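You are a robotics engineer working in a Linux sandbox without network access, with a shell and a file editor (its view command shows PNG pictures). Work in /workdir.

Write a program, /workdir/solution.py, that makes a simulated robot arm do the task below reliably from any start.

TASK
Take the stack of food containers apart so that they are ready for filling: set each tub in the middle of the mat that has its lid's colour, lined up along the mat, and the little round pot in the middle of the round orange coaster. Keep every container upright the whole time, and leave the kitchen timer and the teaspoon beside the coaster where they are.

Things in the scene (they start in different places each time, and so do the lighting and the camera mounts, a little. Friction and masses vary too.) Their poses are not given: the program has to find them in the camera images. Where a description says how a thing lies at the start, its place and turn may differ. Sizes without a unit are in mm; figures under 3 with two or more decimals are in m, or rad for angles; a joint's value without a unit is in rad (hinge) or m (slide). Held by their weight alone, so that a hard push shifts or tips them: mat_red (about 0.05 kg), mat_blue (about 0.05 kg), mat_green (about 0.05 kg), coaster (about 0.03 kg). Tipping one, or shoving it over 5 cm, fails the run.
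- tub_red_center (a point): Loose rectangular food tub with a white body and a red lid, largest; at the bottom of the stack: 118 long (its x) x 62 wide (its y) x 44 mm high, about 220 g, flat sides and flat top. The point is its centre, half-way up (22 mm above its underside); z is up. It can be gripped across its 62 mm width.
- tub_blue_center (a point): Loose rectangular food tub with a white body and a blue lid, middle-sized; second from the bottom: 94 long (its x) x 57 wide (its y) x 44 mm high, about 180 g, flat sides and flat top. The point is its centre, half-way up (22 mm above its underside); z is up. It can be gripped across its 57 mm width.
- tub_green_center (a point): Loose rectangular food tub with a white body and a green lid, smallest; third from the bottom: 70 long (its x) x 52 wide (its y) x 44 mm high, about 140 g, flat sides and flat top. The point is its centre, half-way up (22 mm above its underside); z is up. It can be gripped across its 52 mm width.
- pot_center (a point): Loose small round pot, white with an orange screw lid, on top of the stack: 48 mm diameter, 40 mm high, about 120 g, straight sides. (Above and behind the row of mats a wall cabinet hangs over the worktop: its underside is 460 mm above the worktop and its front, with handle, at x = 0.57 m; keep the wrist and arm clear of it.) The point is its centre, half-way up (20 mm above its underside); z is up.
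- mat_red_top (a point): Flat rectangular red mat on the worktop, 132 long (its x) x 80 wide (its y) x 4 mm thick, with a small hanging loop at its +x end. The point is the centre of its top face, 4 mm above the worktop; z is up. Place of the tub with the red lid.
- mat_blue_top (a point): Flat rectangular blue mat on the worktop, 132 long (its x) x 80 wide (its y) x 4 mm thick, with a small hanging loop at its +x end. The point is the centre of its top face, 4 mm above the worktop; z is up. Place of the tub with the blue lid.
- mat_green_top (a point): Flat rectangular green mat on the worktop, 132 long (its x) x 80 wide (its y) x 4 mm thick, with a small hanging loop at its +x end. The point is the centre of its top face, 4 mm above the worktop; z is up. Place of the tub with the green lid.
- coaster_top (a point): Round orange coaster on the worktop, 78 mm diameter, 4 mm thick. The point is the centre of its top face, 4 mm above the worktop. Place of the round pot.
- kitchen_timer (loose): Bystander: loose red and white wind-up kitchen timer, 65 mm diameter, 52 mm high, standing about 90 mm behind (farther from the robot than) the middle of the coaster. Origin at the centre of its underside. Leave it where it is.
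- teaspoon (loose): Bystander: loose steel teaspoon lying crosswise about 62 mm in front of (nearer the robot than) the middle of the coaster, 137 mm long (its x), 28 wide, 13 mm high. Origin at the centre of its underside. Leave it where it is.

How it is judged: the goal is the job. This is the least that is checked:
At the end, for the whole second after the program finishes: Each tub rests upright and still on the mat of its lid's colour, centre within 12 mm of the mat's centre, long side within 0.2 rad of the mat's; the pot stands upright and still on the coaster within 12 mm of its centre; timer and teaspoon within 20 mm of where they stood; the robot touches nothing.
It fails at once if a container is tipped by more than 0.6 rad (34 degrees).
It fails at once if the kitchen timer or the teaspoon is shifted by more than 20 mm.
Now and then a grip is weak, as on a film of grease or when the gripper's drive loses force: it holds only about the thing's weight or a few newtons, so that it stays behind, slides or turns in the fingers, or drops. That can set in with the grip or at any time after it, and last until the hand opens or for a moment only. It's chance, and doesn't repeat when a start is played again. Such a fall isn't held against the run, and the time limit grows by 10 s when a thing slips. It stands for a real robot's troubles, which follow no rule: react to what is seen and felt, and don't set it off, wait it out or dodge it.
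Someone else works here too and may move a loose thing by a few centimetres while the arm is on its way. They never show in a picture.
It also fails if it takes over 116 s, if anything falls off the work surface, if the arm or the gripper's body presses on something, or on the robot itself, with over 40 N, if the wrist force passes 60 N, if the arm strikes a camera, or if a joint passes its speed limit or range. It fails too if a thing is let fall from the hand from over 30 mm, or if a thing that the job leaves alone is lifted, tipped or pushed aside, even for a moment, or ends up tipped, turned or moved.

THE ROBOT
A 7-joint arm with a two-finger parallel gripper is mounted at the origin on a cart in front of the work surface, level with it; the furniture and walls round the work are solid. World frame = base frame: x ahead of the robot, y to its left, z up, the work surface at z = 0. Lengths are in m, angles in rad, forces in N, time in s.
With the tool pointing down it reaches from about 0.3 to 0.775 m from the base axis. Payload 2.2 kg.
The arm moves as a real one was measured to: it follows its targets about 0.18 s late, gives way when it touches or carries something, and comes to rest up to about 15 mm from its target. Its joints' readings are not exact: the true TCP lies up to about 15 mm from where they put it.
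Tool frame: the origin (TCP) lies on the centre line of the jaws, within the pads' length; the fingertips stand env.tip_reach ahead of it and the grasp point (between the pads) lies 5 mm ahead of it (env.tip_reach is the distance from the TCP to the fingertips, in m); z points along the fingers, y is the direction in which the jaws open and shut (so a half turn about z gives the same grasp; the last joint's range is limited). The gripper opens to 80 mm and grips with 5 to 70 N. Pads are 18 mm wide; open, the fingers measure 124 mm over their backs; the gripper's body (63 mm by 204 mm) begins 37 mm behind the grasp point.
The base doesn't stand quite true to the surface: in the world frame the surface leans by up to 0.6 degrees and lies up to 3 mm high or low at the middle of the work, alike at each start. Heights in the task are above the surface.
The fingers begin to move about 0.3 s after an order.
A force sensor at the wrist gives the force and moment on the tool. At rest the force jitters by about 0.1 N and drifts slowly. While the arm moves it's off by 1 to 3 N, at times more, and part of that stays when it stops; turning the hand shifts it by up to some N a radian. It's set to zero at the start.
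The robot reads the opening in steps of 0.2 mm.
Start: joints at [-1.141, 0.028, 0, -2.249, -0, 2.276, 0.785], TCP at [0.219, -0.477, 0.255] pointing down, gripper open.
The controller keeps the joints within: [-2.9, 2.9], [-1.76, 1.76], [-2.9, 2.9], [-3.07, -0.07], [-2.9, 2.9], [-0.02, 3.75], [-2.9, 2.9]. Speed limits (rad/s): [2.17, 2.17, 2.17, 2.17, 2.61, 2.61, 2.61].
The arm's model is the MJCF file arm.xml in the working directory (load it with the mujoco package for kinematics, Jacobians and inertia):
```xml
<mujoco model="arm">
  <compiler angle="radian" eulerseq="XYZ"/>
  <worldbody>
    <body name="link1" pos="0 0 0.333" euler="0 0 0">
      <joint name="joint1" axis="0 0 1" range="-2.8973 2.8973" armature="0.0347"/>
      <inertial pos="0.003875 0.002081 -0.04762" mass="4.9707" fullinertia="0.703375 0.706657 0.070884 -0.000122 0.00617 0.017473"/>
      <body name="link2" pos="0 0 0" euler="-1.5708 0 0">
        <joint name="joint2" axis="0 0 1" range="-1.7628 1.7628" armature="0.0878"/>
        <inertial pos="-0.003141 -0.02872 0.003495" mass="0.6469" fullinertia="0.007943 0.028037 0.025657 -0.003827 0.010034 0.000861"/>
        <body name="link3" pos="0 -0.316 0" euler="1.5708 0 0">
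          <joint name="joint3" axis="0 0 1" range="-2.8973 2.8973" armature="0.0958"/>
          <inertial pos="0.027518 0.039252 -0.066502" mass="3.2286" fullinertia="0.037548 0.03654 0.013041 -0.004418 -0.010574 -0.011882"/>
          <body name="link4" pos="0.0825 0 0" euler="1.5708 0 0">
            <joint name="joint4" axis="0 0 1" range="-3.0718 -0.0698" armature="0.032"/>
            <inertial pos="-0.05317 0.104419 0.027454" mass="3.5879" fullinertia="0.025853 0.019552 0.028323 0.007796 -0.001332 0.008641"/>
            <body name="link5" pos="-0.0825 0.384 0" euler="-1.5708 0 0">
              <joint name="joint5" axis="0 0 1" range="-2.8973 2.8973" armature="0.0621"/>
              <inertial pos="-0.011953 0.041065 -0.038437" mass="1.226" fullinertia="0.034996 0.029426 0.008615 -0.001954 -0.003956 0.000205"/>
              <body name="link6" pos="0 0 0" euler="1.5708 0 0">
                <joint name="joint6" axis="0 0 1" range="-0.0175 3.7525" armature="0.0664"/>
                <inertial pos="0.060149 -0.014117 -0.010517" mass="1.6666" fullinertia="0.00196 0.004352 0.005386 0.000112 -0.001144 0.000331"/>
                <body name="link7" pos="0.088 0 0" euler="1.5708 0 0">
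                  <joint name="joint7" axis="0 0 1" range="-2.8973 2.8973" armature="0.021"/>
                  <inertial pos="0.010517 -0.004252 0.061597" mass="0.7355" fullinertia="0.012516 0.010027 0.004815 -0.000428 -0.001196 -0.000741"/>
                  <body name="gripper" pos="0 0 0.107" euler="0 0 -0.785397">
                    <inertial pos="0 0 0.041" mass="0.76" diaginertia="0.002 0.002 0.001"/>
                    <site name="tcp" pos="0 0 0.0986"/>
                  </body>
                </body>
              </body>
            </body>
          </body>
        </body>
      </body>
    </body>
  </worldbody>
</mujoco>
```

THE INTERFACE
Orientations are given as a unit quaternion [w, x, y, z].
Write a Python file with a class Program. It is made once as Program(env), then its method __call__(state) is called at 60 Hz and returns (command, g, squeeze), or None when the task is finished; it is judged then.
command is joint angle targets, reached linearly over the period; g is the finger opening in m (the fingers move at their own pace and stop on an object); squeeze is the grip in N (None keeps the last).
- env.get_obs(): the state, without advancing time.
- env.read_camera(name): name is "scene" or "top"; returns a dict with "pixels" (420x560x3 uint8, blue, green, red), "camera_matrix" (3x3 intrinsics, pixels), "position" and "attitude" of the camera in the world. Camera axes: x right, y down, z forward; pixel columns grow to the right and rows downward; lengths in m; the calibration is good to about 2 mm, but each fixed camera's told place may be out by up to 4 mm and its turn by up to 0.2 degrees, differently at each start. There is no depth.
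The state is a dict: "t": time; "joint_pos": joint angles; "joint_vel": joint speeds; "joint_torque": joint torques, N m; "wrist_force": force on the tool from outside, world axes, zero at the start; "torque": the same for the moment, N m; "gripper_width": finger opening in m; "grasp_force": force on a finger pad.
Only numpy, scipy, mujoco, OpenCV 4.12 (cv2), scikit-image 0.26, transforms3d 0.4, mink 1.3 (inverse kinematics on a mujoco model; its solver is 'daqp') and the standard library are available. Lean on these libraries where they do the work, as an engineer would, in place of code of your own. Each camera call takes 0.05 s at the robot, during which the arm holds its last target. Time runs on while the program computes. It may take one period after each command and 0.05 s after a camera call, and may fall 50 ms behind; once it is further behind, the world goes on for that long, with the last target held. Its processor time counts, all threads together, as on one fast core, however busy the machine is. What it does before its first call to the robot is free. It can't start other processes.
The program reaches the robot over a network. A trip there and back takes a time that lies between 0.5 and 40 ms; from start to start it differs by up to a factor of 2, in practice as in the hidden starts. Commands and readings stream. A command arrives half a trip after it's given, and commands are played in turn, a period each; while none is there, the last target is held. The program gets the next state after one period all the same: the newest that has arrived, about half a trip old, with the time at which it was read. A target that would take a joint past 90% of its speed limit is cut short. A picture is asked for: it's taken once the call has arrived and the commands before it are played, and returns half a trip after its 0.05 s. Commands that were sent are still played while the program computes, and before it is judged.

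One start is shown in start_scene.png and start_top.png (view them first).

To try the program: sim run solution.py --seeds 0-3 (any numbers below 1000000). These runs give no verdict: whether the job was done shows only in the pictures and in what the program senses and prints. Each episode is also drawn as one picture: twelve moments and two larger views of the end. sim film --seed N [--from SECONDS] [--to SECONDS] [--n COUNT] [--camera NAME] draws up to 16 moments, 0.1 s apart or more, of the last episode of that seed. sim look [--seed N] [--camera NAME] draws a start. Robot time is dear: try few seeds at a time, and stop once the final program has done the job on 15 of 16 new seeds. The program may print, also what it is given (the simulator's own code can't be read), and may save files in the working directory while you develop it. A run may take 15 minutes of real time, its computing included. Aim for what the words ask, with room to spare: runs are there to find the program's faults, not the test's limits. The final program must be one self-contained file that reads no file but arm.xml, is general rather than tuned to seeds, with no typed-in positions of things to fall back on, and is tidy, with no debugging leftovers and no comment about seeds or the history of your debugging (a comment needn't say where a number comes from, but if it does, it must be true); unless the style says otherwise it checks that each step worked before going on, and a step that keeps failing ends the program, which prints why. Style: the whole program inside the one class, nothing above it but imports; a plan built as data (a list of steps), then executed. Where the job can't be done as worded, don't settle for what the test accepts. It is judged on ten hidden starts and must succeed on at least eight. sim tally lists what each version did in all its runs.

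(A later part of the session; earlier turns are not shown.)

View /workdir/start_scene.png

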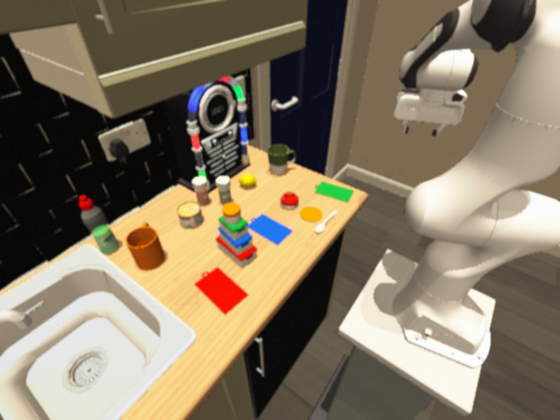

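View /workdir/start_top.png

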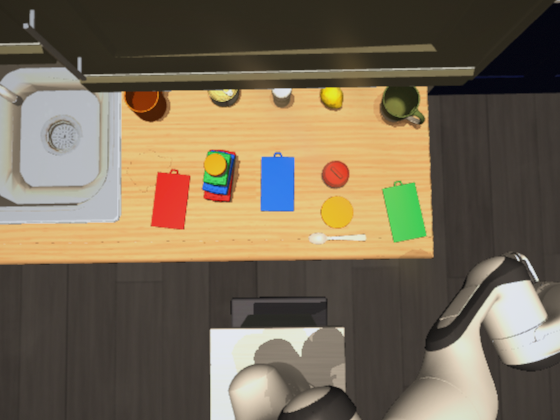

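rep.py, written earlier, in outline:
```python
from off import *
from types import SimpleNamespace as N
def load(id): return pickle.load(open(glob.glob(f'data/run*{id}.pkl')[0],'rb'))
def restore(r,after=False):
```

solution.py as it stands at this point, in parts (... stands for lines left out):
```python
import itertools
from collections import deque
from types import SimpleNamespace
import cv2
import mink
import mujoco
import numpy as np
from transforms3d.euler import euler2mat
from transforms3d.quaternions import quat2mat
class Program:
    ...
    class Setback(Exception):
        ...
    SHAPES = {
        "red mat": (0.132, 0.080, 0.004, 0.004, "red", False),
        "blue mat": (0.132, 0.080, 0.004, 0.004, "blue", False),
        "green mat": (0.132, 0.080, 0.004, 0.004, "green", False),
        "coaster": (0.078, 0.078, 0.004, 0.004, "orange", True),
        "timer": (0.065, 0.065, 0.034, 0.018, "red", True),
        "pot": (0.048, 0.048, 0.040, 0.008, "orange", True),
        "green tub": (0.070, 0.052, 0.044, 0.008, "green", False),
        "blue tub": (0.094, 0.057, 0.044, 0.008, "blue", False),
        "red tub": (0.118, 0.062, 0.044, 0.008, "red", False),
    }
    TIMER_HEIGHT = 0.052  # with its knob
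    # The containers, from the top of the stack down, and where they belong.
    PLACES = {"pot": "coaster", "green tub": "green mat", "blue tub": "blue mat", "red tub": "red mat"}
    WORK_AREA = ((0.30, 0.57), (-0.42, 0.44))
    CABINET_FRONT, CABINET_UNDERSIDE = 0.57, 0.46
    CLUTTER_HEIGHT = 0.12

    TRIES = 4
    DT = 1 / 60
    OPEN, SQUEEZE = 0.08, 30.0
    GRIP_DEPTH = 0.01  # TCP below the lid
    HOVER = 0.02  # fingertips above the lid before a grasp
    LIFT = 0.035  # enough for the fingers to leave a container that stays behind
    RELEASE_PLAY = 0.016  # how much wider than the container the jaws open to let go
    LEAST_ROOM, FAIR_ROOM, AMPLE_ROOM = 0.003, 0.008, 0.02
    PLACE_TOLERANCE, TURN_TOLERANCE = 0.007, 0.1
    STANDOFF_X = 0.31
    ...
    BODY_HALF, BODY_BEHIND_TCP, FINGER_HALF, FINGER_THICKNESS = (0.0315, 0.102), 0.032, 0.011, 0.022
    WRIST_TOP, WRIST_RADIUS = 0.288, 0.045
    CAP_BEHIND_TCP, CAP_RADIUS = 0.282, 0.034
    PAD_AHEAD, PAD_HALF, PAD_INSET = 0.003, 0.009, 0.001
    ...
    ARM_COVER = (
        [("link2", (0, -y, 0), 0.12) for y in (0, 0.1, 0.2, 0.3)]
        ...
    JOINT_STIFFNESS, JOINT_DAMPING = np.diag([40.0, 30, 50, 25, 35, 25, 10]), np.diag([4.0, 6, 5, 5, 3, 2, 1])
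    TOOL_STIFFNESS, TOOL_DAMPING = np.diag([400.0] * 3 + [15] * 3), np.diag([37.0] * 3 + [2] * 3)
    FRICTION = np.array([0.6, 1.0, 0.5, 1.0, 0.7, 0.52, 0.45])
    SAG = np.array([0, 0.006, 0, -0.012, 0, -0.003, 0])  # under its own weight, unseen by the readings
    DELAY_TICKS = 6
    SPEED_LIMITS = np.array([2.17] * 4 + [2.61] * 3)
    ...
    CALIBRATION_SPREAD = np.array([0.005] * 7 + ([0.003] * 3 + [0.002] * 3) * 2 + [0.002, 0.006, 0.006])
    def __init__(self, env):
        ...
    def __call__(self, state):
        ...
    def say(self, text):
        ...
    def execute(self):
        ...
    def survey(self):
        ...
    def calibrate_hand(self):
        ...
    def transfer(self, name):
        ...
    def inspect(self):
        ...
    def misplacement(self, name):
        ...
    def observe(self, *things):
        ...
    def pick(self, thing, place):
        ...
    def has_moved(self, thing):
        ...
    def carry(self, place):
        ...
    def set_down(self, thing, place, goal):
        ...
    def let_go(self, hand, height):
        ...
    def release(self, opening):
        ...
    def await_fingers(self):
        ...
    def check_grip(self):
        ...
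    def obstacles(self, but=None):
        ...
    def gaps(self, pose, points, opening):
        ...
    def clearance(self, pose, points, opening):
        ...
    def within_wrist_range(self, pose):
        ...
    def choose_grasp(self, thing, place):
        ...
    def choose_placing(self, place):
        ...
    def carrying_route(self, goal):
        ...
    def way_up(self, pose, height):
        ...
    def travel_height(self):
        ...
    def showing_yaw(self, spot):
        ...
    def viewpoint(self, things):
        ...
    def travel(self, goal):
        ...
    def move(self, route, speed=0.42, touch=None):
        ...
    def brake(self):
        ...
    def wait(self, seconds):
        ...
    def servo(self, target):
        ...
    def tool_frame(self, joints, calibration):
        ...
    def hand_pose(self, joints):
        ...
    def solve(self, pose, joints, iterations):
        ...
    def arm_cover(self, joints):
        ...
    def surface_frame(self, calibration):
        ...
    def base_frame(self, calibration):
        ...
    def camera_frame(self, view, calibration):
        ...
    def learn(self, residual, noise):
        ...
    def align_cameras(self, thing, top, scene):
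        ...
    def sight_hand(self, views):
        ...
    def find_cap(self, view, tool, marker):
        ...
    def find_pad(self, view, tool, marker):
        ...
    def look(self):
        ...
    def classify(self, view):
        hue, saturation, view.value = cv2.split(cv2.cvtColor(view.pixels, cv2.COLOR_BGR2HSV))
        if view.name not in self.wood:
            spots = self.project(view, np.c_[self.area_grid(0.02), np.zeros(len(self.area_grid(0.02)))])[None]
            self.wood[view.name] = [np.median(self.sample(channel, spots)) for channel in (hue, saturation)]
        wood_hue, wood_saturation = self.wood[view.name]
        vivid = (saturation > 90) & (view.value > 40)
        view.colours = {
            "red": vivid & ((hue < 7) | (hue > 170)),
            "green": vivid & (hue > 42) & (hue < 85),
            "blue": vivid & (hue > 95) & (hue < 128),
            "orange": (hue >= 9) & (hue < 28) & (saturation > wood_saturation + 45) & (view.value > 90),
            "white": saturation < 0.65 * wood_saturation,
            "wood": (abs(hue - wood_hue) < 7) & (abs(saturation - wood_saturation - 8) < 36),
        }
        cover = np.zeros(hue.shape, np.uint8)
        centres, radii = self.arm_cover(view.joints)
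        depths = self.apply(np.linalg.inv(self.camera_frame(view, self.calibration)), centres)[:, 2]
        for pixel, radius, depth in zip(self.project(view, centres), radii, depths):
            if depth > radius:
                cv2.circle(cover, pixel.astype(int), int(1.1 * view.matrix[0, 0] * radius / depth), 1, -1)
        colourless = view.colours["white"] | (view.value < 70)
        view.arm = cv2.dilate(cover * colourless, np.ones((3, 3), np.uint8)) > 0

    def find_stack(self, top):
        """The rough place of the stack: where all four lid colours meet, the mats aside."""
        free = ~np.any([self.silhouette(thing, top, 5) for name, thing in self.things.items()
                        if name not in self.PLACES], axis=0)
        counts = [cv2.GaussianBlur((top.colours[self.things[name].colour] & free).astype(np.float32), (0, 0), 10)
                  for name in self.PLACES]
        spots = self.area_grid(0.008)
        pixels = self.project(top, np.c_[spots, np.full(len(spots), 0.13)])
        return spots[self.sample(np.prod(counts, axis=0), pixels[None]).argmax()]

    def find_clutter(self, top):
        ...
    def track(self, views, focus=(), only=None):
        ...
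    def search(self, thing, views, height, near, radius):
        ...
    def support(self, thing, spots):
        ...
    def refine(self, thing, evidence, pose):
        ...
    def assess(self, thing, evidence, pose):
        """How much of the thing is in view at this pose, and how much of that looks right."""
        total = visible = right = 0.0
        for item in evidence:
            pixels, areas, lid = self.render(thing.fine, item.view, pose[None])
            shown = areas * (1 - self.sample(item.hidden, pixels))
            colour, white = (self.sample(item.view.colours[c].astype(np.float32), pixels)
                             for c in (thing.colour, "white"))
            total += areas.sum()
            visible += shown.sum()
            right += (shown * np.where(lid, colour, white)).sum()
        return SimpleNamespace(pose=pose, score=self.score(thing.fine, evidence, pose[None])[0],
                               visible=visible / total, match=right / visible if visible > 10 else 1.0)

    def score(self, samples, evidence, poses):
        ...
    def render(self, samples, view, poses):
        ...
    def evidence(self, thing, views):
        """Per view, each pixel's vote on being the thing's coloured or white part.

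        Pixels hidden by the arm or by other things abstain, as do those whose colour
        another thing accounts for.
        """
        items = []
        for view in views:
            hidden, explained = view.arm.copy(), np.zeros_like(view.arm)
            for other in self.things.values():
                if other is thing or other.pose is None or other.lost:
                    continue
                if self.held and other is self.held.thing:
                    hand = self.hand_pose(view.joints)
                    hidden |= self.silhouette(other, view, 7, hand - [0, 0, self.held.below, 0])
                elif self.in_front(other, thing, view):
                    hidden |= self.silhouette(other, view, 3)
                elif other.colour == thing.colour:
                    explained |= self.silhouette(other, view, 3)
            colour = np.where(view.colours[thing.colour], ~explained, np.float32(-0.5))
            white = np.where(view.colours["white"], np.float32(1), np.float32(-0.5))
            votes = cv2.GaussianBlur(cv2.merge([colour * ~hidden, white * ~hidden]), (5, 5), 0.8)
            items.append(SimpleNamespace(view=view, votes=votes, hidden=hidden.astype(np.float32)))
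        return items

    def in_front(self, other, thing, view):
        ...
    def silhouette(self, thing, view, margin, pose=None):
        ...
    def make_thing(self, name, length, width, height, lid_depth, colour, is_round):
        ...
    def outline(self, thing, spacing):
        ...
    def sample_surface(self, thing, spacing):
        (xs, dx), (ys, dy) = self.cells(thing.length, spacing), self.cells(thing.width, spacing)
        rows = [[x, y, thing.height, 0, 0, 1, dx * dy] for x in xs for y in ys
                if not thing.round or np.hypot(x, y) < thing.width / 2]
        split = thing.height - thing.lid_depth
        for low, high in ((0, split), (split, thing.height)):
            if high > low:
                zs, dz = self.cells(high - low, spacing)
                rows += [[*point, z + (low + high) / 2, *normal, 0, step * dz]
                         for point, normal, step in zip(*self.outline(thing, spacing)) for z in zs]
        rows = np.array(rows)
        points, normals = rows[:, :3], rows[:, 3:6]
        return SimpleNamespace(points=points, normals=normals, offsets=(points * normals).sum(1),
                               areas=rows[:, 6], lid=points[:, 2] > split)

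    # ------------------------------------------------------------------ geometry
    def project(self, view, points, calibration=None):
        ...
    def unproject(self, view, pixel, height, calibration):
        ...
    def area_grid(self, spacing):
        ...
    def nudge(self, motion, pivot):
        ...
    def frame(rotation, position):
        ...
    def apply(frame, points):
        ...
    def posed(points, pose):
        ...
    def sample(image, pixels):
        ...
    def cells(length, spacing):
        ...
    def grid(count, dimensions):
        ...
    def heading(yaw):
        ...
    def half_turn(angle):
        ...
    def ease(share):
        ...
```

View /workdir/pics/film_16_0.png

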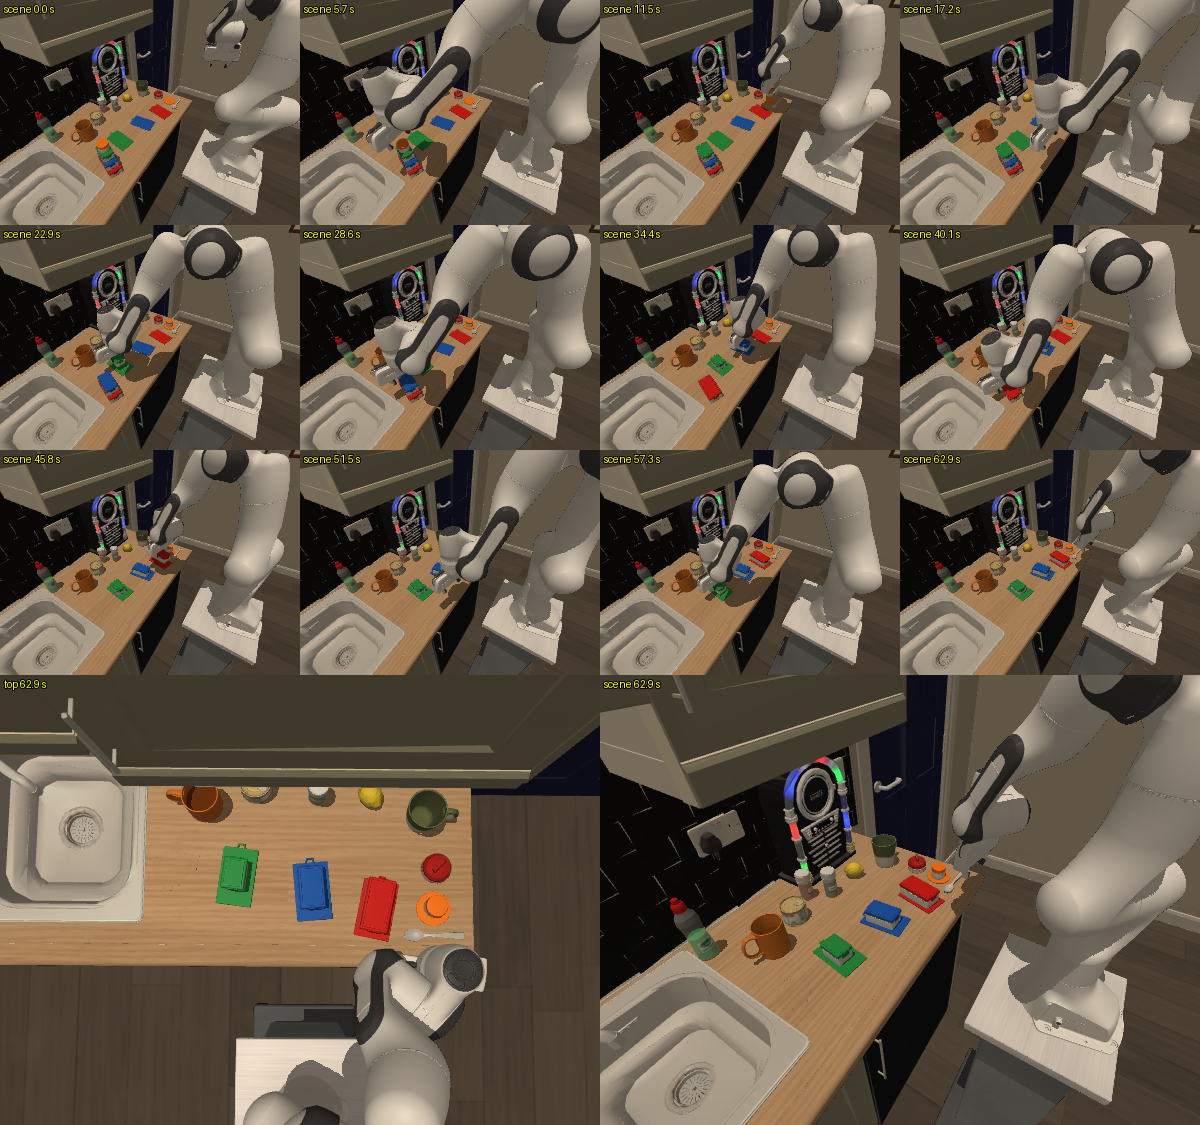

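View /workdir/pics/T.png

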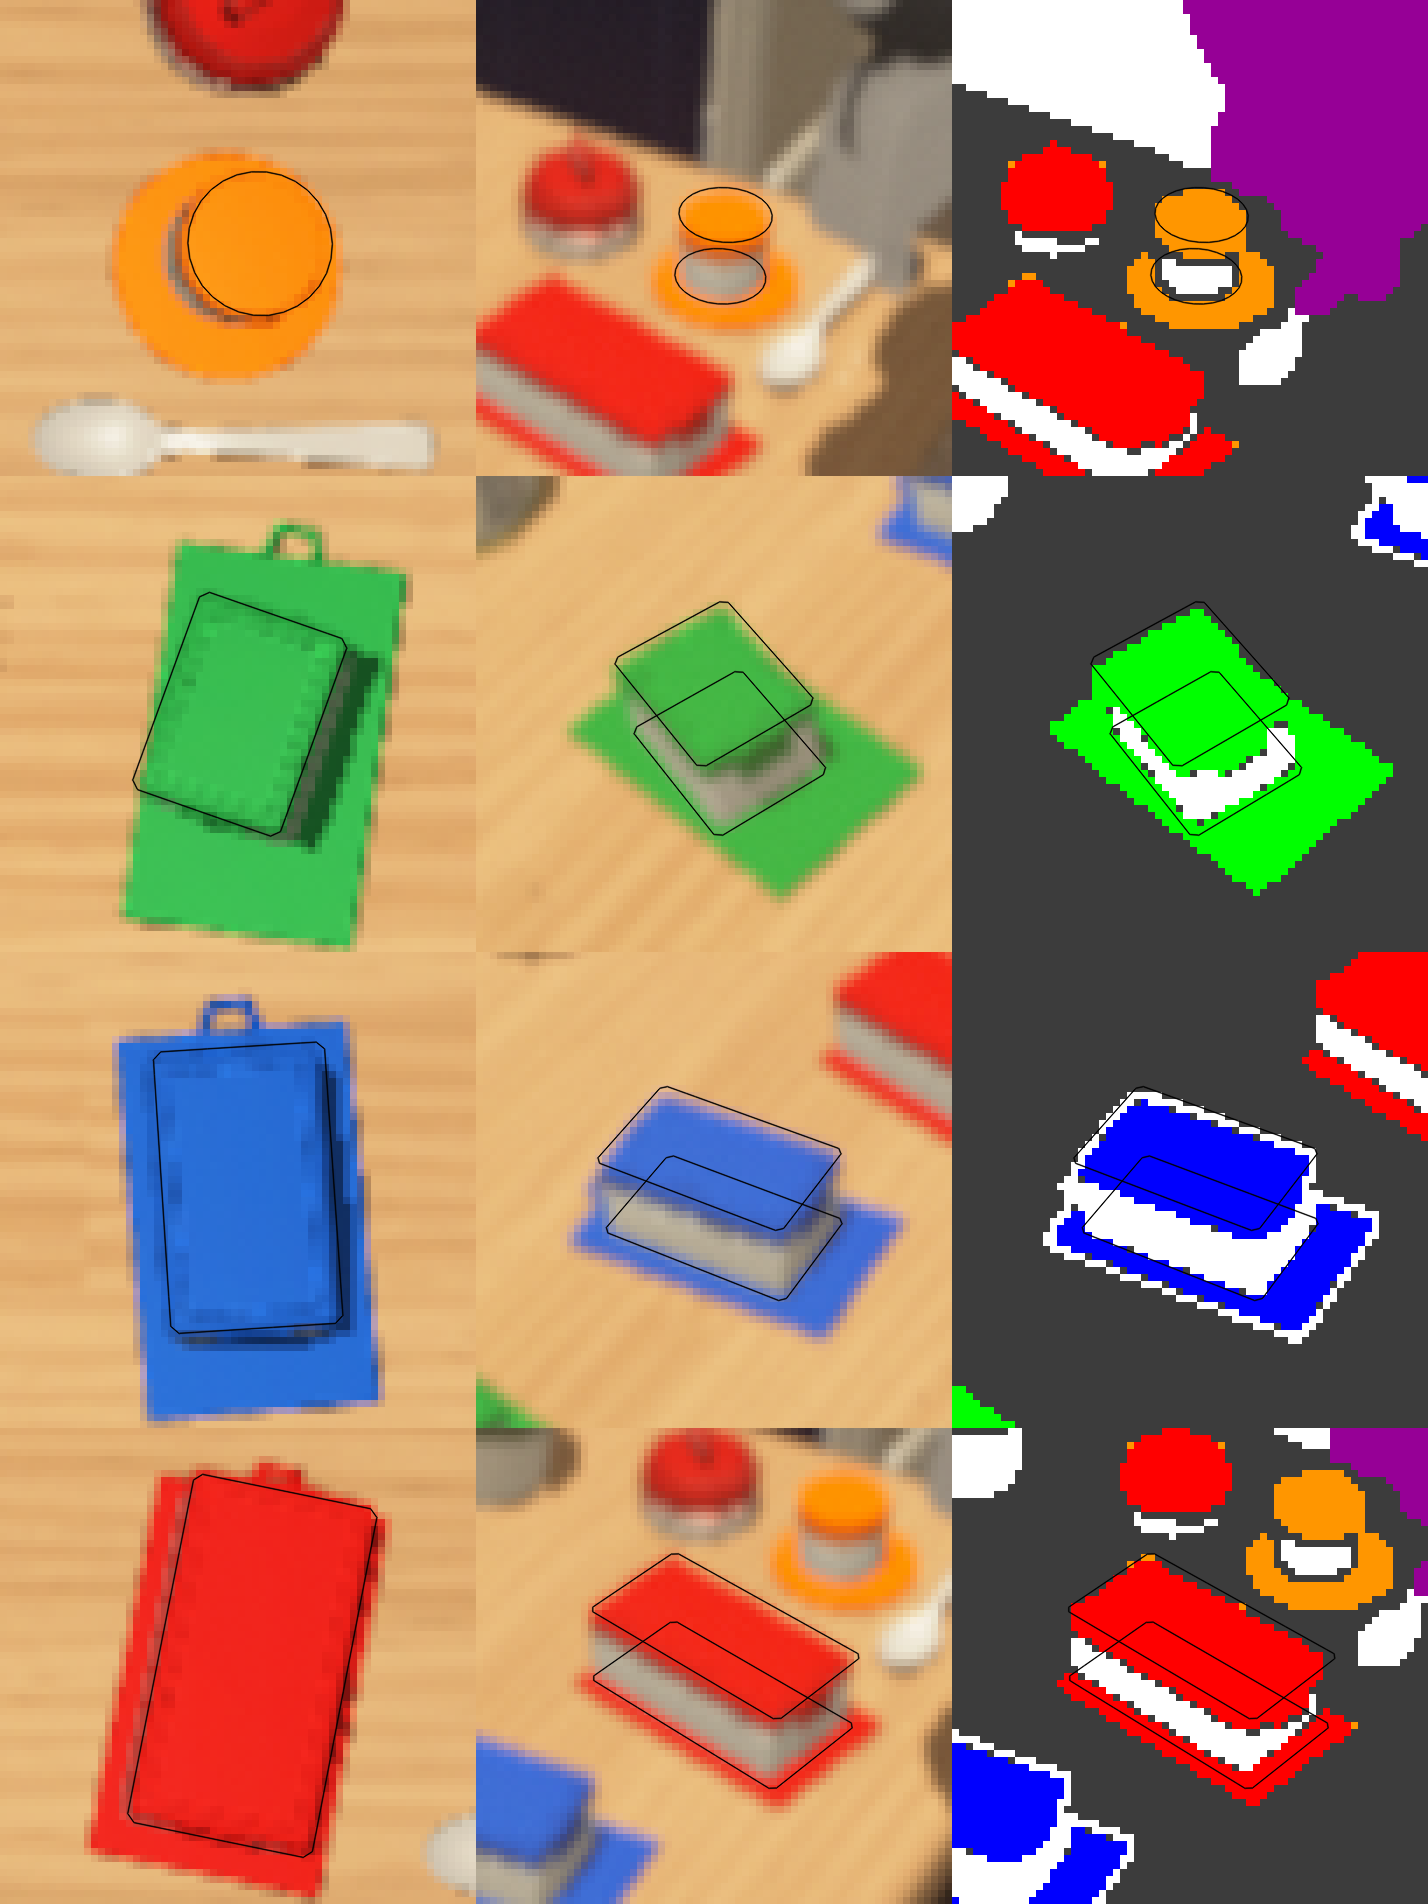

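```bash
cd /workdir; python - <<'E'
s=open('solution.py').read()
def rep(a,b):
    global s
    assert s.count(a)==1,(a,s.count(a)); s=s.replace(a,b)
def between(a,b,new):
    global s
    i=s.index(a);j=s.index(b,i); s=s[:i]+new+s[j:]
rep('''        cover = np.zeros(hue.shape, np.uint8)
''','''        view.shares = {colour: self.colour_share(view, colour) for colour in self.COLOUR_AXES}
        view.shares["white"] = view.colours["white"] * (1 - np.max(list(view.shares.values()), axis=0))
        cover = np.zeros(hue.shape, np.uint8)
''')
rep('''    def find_stack(''','''    def colour_share(self, view, colour):
        """How much of each pixel has the colour: whole inside its patches, graded at their edges."""
        mask, kernel = view.colours[colour].astype(np.uint8), np.ones((3, 3), np.uint8)
        inside = cv2.erode(mask, kernel) > 0
        edge = (cv2.dilate(mask, kernel) > 0) & ~inside
        share = inside.astype(np.float32)
        if inside.any():
            pure, mixed = (view.pixels[part] @ self.COLOUR_AXES[colour] / (view.pixels[part].sum(1) + 1)
                           for part in (inside, edge))
            share[edge] = np.clip((mixed / np.median(pure) - self.LO[colour]) / self.SPAN, 0, 1)
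        return share

    def find_stack(''')
rep('''    WORK_AREA =''','''    # For each colour, the mix of blue, green and red that sets it off from wood and white.
    COLOUR_AXES = {"red": (0, -1, 1), "green": (0, 1, -1), "blue": (1, 0, -1), "orange": (-1, 0, 1)}
    LO=dict(red=.15,green=0,blue=-.05,orange=.25);SPAN=.65;CLIP=(.012,.01);INSET=0.001;KW=.5
    WORK_AREA =''')
rep('''(self.sample(item.view.colours[c].astype(np.float32), pixels)
                             for c in (thing.colour, "white"))''','''(self.sample(item.view.shares[c], pixels) for c in (thing.colour, "white"))''')
between("                    explained |= self.silhouette","            votes = cv2.Gauss",'''                    explained |= self.silhouette(other, view, 1)
            share = view.shares[thing.colour]
            colour = np.where(explained, 0, 2 * share - 1)
            white = np.where(explained, 1 - 2 * share, self.KW*(2 * view.shares["white"] - 1))
''')
rep("        points, normals = rows[:, :3], rows[:, 3:6]\n","""        points, normals = rows[:, :3], rows[:, 3:6]
        clips = (abs(normals[:, 0]) == 1) & (abs(points[:, 1]) < self.CLIP[0]) & (points[:, 2] > split - self.CLIP[1])
        lid = (points[:, 2] > split) | (clips & (not thing.round))
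        points = points - self.INSET * normals * ~lid[:, None]
""")
rep("lid=points[:, 2] > split)","lid=lid)")
open('solution.py','w').write(s)
E
cat > meas.py <<'E'
from rep import *
import itertools
R=[r for f in sorted(glob.glob('data/run*.pkl')) for r in pickle.load(open(f,'rb'))[0] if len(r.get('focus',[]))==4]
S0=dict(Program.SHAPES)
def ev(c,show=False):
    lid,clip,inset,kw=c;Program.CLIP=clip;Program.INSET=inset;Program.KW=kw
    Program.SHAPES={k:(v[:3]+(lid,)+v[4:] if k in Program.PLACES else v) for k,v in S0.items()}
    E=[]
    for r in R:
        P,V=restore(r)
        for n,p in P.PLACES.items(): P.things[n].pose=P.things[p].pose+[0,0,.004,0]
        e=[]
        for n,p in P.PLACES.items():
            t=P.things[n];f=P.refine(t,P.evidence(t,V),t.pose+[.002,-.002,0,.05]);d=(f.pose-t.pose)*1e3;e.append([d[0],d[1],0 if t.round else d[3],f.match,f.score])
        E.append(e)
        if show: print(*np.round(e,1))
    E=np.array(E);return np.sqrt((E[...,:3]**2).mean((0,1))).round(1),E[...,:2].mean(0).round(1).ravel(),E[...,3].min(0).round(2),E[...,4].mean().round()
if __name__=='__main__':
  from multiprocessing import Pool
  C=list(itertools.product([.006,.008,.01],[(0,0),(.012,.01)],[0,.002],[.5,1]))
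  with Pool(4) as p:
    for c,r in zip(C,p.map(ev,C)): print(c,*r)
E
OMP_NUM_THREADS=1 python meas.py
```

```text
(0.006, (0, 0), 0, 0.5) [ 2.7  3.2 68.6] [1.7 2.4 1.2 2.1 0.5 3.  1.8 3.1] [0.79 0.83 0.87 0.86] 112.0
(0.006, (0, 0), 0, 1) [ 2.9  3.2 65.3] [1.7 2.4 1.2 2.1 0.5 3.1 0.6 3. ] [0.79 0.83 0.87 0.86] 109.0
(0.006, (0, 0), 0.002, 0.5) [ 2.5  3.8 69.4] [ 0.6  3.3  0.5  3.1 -0.7  3.7  1.2  3.9] [0.79 0.84 0.88 0.86] 122.0
(0.006, (0, 0), 0.002, 1) [ 2.5  3.9 71.9] [ 0.6  3.3  0.5  3.1 -0.7  3.9  0.9  4. ] [0.79 0.84 0.88 0.86] 120.0
(0.006, (0.012, 0.01), 0, 0.5) [ 2.9  3.  67.2] [1.7 2.4 1.8 2.  1.  2.9 2.2 2.6] [0.79 0.84 0.88 0.86] 116.0
(0.006, (0.012, 0.01), 0, 1) [ 2.8  3.1 69.2] [1.7 2.4 1.7 2.1 1.1 2.9 1.9 2.6] [0.79 0.84 0.88 0.86] 114.0
(0.006, (0.012, 0.01), 0.002, 0.5) [ 2.5  3.8 59.2] [ 0.6  3.3  0.7  3.1 -0.2  3.6  1.6  3.8] [0.79 0.85 0.88 0.86] 127.0
(0.006, (0.012, 0.01), 0.002, 1) [ 2.4  3.8 60.8] [ 0.6  3.3  0.8  3.2 -0.2  3.6  1.4  3.9] [0.79 0.85 0.88 0.87] 125.0
(0.008, (0, 0), 0, 0.5) [ 2.8  2.7 62.6] [1.9 2.  1.7 1.6 0.8 2.5 2.1 1.9] [0.81 0.84 0.88 0.86] 116.0
(0.008, (0, 0), 0, 1) [ 2.8  2.8 67. ] [1.9 2.  1.7 1.7 0.9 2.5 1.8 2. ] [0.81 0.84 0.88 0.86] 114.0
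(0.008, (0, 0), 0.002, 0.5) [ 2.4  3.4 55.5] [ 0.8  3.2  0.8  2.6 -0.2  3.2  1.4  3.2] [0.8  0.84 0.88 0.86] 128.0
(0.008, (0, 0), 0.002, 1) [ 2.5  3.4 67.6] [ 0.8  3.2  0.9  2.6 -0.2  3.2  1.2  3.1] [0.8  0.84 0.88 0.86] 126.0
(0.008, (0.012, 0.01), 0, 0.5) [ 3.   2.7 65.3] [1.9 2.  2.2 1.4 1.4 2.3 2.6 1.9] [0.81 0.85 0.88 0.87] 119.0
(0.008, (0.012, 0.01), 0, 1) [ 3.   2.7 66.5] [1.9 2.  2.2 1.4 1.5 2.4 2.3 1.9] [0.81 0.85 0.88 0.87] 117.0
(0.008, (0.012, 0.01), 0.002, 0.5) [ 2.6  3.3 56.9] [0.8 3.2 1.4 2.6 0.1 3.2 2.  3. ] [0.8  0.85 0.89 0.87] 132.0
(0.008, (0.012, 0.01), 0.002, 1) [ 2.6  3.4 58.8] [0.8 3.2 1.3 2.6 0.1 3.2 1.7 3.2] [0.8  0.85 0.89 0.87] 130.0
(0.01, (0, 0), 0, 0.5) [ 3.   2.5 62.4] [2.3 1.9 2.1 1.  1.2 1.9 2.3 1.3] [0.82 0.84 0.88 0.87] 118.0
(0.01, (0, 0), 0, 1) [ 3.   2.5 66.7] [2.3 1.9 2.2 1.1 1.3 2.  2.1 1.4] [0.82 0.84 0.88 0.87] 116.0
(0.01, (0, 0), 0.002, 0.5) [ 2.5  3.  56.3] [1.  2.9 1.3 2.1 0.  2.8 1.5 2.6] [0.81 0.85 0.89 0.87] 132.0
(0.01, (0, 0), 0.002, 1) [ 2.5  3.  66.9] [1.  2.9 1.3 2.1 0.1 2.8 1.4 2.7] [0.81 0.85 0.89 0.87] 130.0
(0.01, (0.012, 0.01), 0, 0.5) [ 3.2  2.4 66.2] [2.3 1.9 2.6 0.9 1.8 1.7 2.7 1.3] [0.82 0.85 0.89 0.87] 121.0
(0.01, (0.012, 0.01), 0, 1) [ 3.2  2.5 65.8] [2.3 1.9 2.6 1.  1.9 1.9 2.6 1.4] [0.82 0.85 0.89 0.87] 119.0
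(0.01, (0.012, 0.01), 0.002, 0.5) [ 2.6  3.  53.3] [1.  2.9 1.7 2.1 0.5 2.8 2.  2.5] [0.81 0.86 0.89 0.87] 135.0
(0.01, (0.012, 0.01), 0.002, 1) [ 2.6  3.  53.2] [1.  2.9 1.7 2.1 0.5 2.8 1.9 2.6] [0.81 0.86 0.89 0.87] 134.0
```

```bash
cd /workdir; cat > meas2.py <<'E'
from meas import *
print(*ev((.01,(.012,.01),.002,1),True))
for f in sorted(glob.glob('data/run*.pkl')):
  for r in pickle.load(open(f,'rb'))[0]:
    if len(r.get('focus',[]))==1:
        P,V=restore(r,True);t=P.things[r['focus'][0]]
        a=[P.refine(t,P.evidence(t,[v]),t.pose) for v in V]
        print(f[-8:-4],'%-10s'%t.name,t.pose.round(3),((a[1].pose-a[0].pose)*1e3).round(1),'match %.2f %.2f vis %.2f %.2f'%(a[0].match,a[1].match,a[0].visible,a[1].visible))
o=[]
for r in (R[0],R[2],R[4],R[5]):
    P,V=restore(r,True);row=[]
    for n,p in P.PLACES.items():
        t=P.things[n];t.pose=P.things[p].pose+[0,0,.004,0];v=V[0];h=34;Z=7
        u=P.project(v,t.pose[:3]+[0,0,.02]).astype(int);im=v.pixels[u[1]-h:u[1]+h,u[0]-h:u[0]+h].max(2).astype(float)
        m=np.median(im[h-8:h+8,h-8:h+8]);im=np.clip((im-m)*3+190,0,255).astype(np.uint8);im=cv2.cvtColor(cv2.resize(im,None,fx=Z,fy=Z,interpolation=cv2.INTER_CUBIC),cv2.COLOR_GRAY2BGR)
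        for q in (P.project(v,P.posed(t.rim,t.pose))-u+h+.5)*Z-.5: cv2.circle(im,q.round().astype(int),1,(0,0,255),-1)
        row.append(im)
    o.append(np.hstack(row))
cv2.imwrite('pics/T.png',np.vstack(o))
E
OMP_NUM_THREADS=1 python meas2.py
```

View /workdir/pics/T.png

```text
[ 2.7  1.   0.   0.8 88.2] [   3.8    3.5 -170.     0.9   30.5] [  3.8   3.3 -24.5   0.9 197.1] [  5.    1.5 -17.8   0.9 239.5]
[ 2.7  1.   0.   0.8 88.2] [  2.5   3.3 -15.7   0.9  35.9] [  3.8   3.3 -28.7   0.9 197.5] [  6.7   1.5 -12.7   0.9 252.8]
[-0.5  5.8  0.   0.8 78.9] [  2.7  -0.8  15.7   0.9 189. ] [  0.8   2.8 -13.8   0.9 161.2] [  0.8   4.    7.6   0.9 205. ]
[ 0.8  2.2  0.   0.8 55.2] [  0.2   1.  101.4   0.9  84.1] [-2.8  2.8 -3.2  0.9 26. ] [ -0.5   1.7   7.6   0.9 290.6]
[ 0.8  2.7  0.   0.8 55.1] [   0.8    1.  -158.6    0.9   89.5] [-2.8  2.8 -3.2  0.9 25.8] [ -0.5   1.7   7.6   0.9 286.2]
[-0.5  4.5  0.   0.8 58.6] [  0.2   4.7 -15.7   0.9  42.5] [  0.2   1.5  24.5   0.9 172.8] [  0.2   5.2  -0.8   0.9 260.5]
[ 2.6  3.  53.2] [1.  2.9 1.7 2.1 0.5 2.8 1.9 2.6] [0.81 0.86 0.89 0.87] 134.0
1843 pot        [0.46  0.303 0.132 0.   ] [0.  0.2 0.  0. ] match 0.86 0.86 vis 1.00 1.00
1843 green tub  [ 0.458  0.304  0.088 -0.348] [0.5 1.9 0.  0. ] match 0.93 0.85 vis 1.00 1.00
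1843 blue tub   [ 0.453  0.303  0.044 -0.385] [  1.    0.2   0.  -21.3] match 0.91 0.85 vis 1.00 1.00
1843 red tub    [ 0.451  0.303  0.    -0.363] [  0.5   1.2   0.  -32.2] match 0.94 0.86 vis 0.96 1.00
1843 green tub  [ 0.521  0.166  0.004 -0.333] [-1.3  3.   0.  14.3] match 0.91 0.80 vis 1.00 1.00
1844 pot        [0.527 0.012 0.132 0.   ] [0. 1. 0. 0.] match 0.88 0.84 vis 1.00 1.00
1844 green tub  [ 0.523  0.013  0.088 -0.105] [ -0.7   0.    0.  -68.6] match 0.95 0.80 vis 1.00 1.00
1844 blue tub   [ 0.522  0.014  0.044 -0.028] [ 0.  -0.5  0.  -4.3] match 0.93 0.82 vis 1.00 1.00
1844 red tub    [ 0.525  0.015  0.    -0.122] [ -1.2   1.2   0.  -11.9] match 0.95 0.80 vis 1.00 1.00
1845 pot        [ 0.434 -0.297  0.132  0.   ] [ 0.  -1.8  0.   0. ] match 0.90 0.77 vis 0.93 0.99
1845 green tub  [ 0.434 -0.296  0.088  0.086] [  0.2  -1.9   0.  -14.3] match 0.93 0.87 vis 0.94 0.96
1845 blue tub   [ 0.434 -0.298  0.044  0.03 ] [  1.8  -3.2   0.  -23.4] match 0.92 0.81 vis 0.93 0.99
1845 red tub    [ 0.435 -0.296  0.     0.012] [ 0.7 -2.3  0.  20.3] match 0.94 0.76 vis 0.95 1.00
1845 green tub  [ 0.441 -0.148  0.004  0.366] [ 22.8 -12.7   0.   51.4] match 0.93 0.77 vis 1.00 1.00
1848 pot        [ 0.415 -0.306  0.132  0.   ] [-0.7 -1.2  0.   0. ] match 0.85 0.76 vis 1.00 1.00
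1848 green tub  [ 0.41  -0.306  0.088 -0.348] [-1.  -1.7  0.   0. ] match 0.89 0.85 vis 1.00 1.00
1848 blue tub   [ 0.408 -0.304  0.044 -0.381] [  1.2  -4.2   0.  -21.3] match 0.88 0.81 vis 1.00 1.00
1848 red tub    [ 0.409 -0.303  0.    -0.383] [  0.2  -2.    0.  -22. ] match 0.88 0.73 vis 1.00 1.00
```

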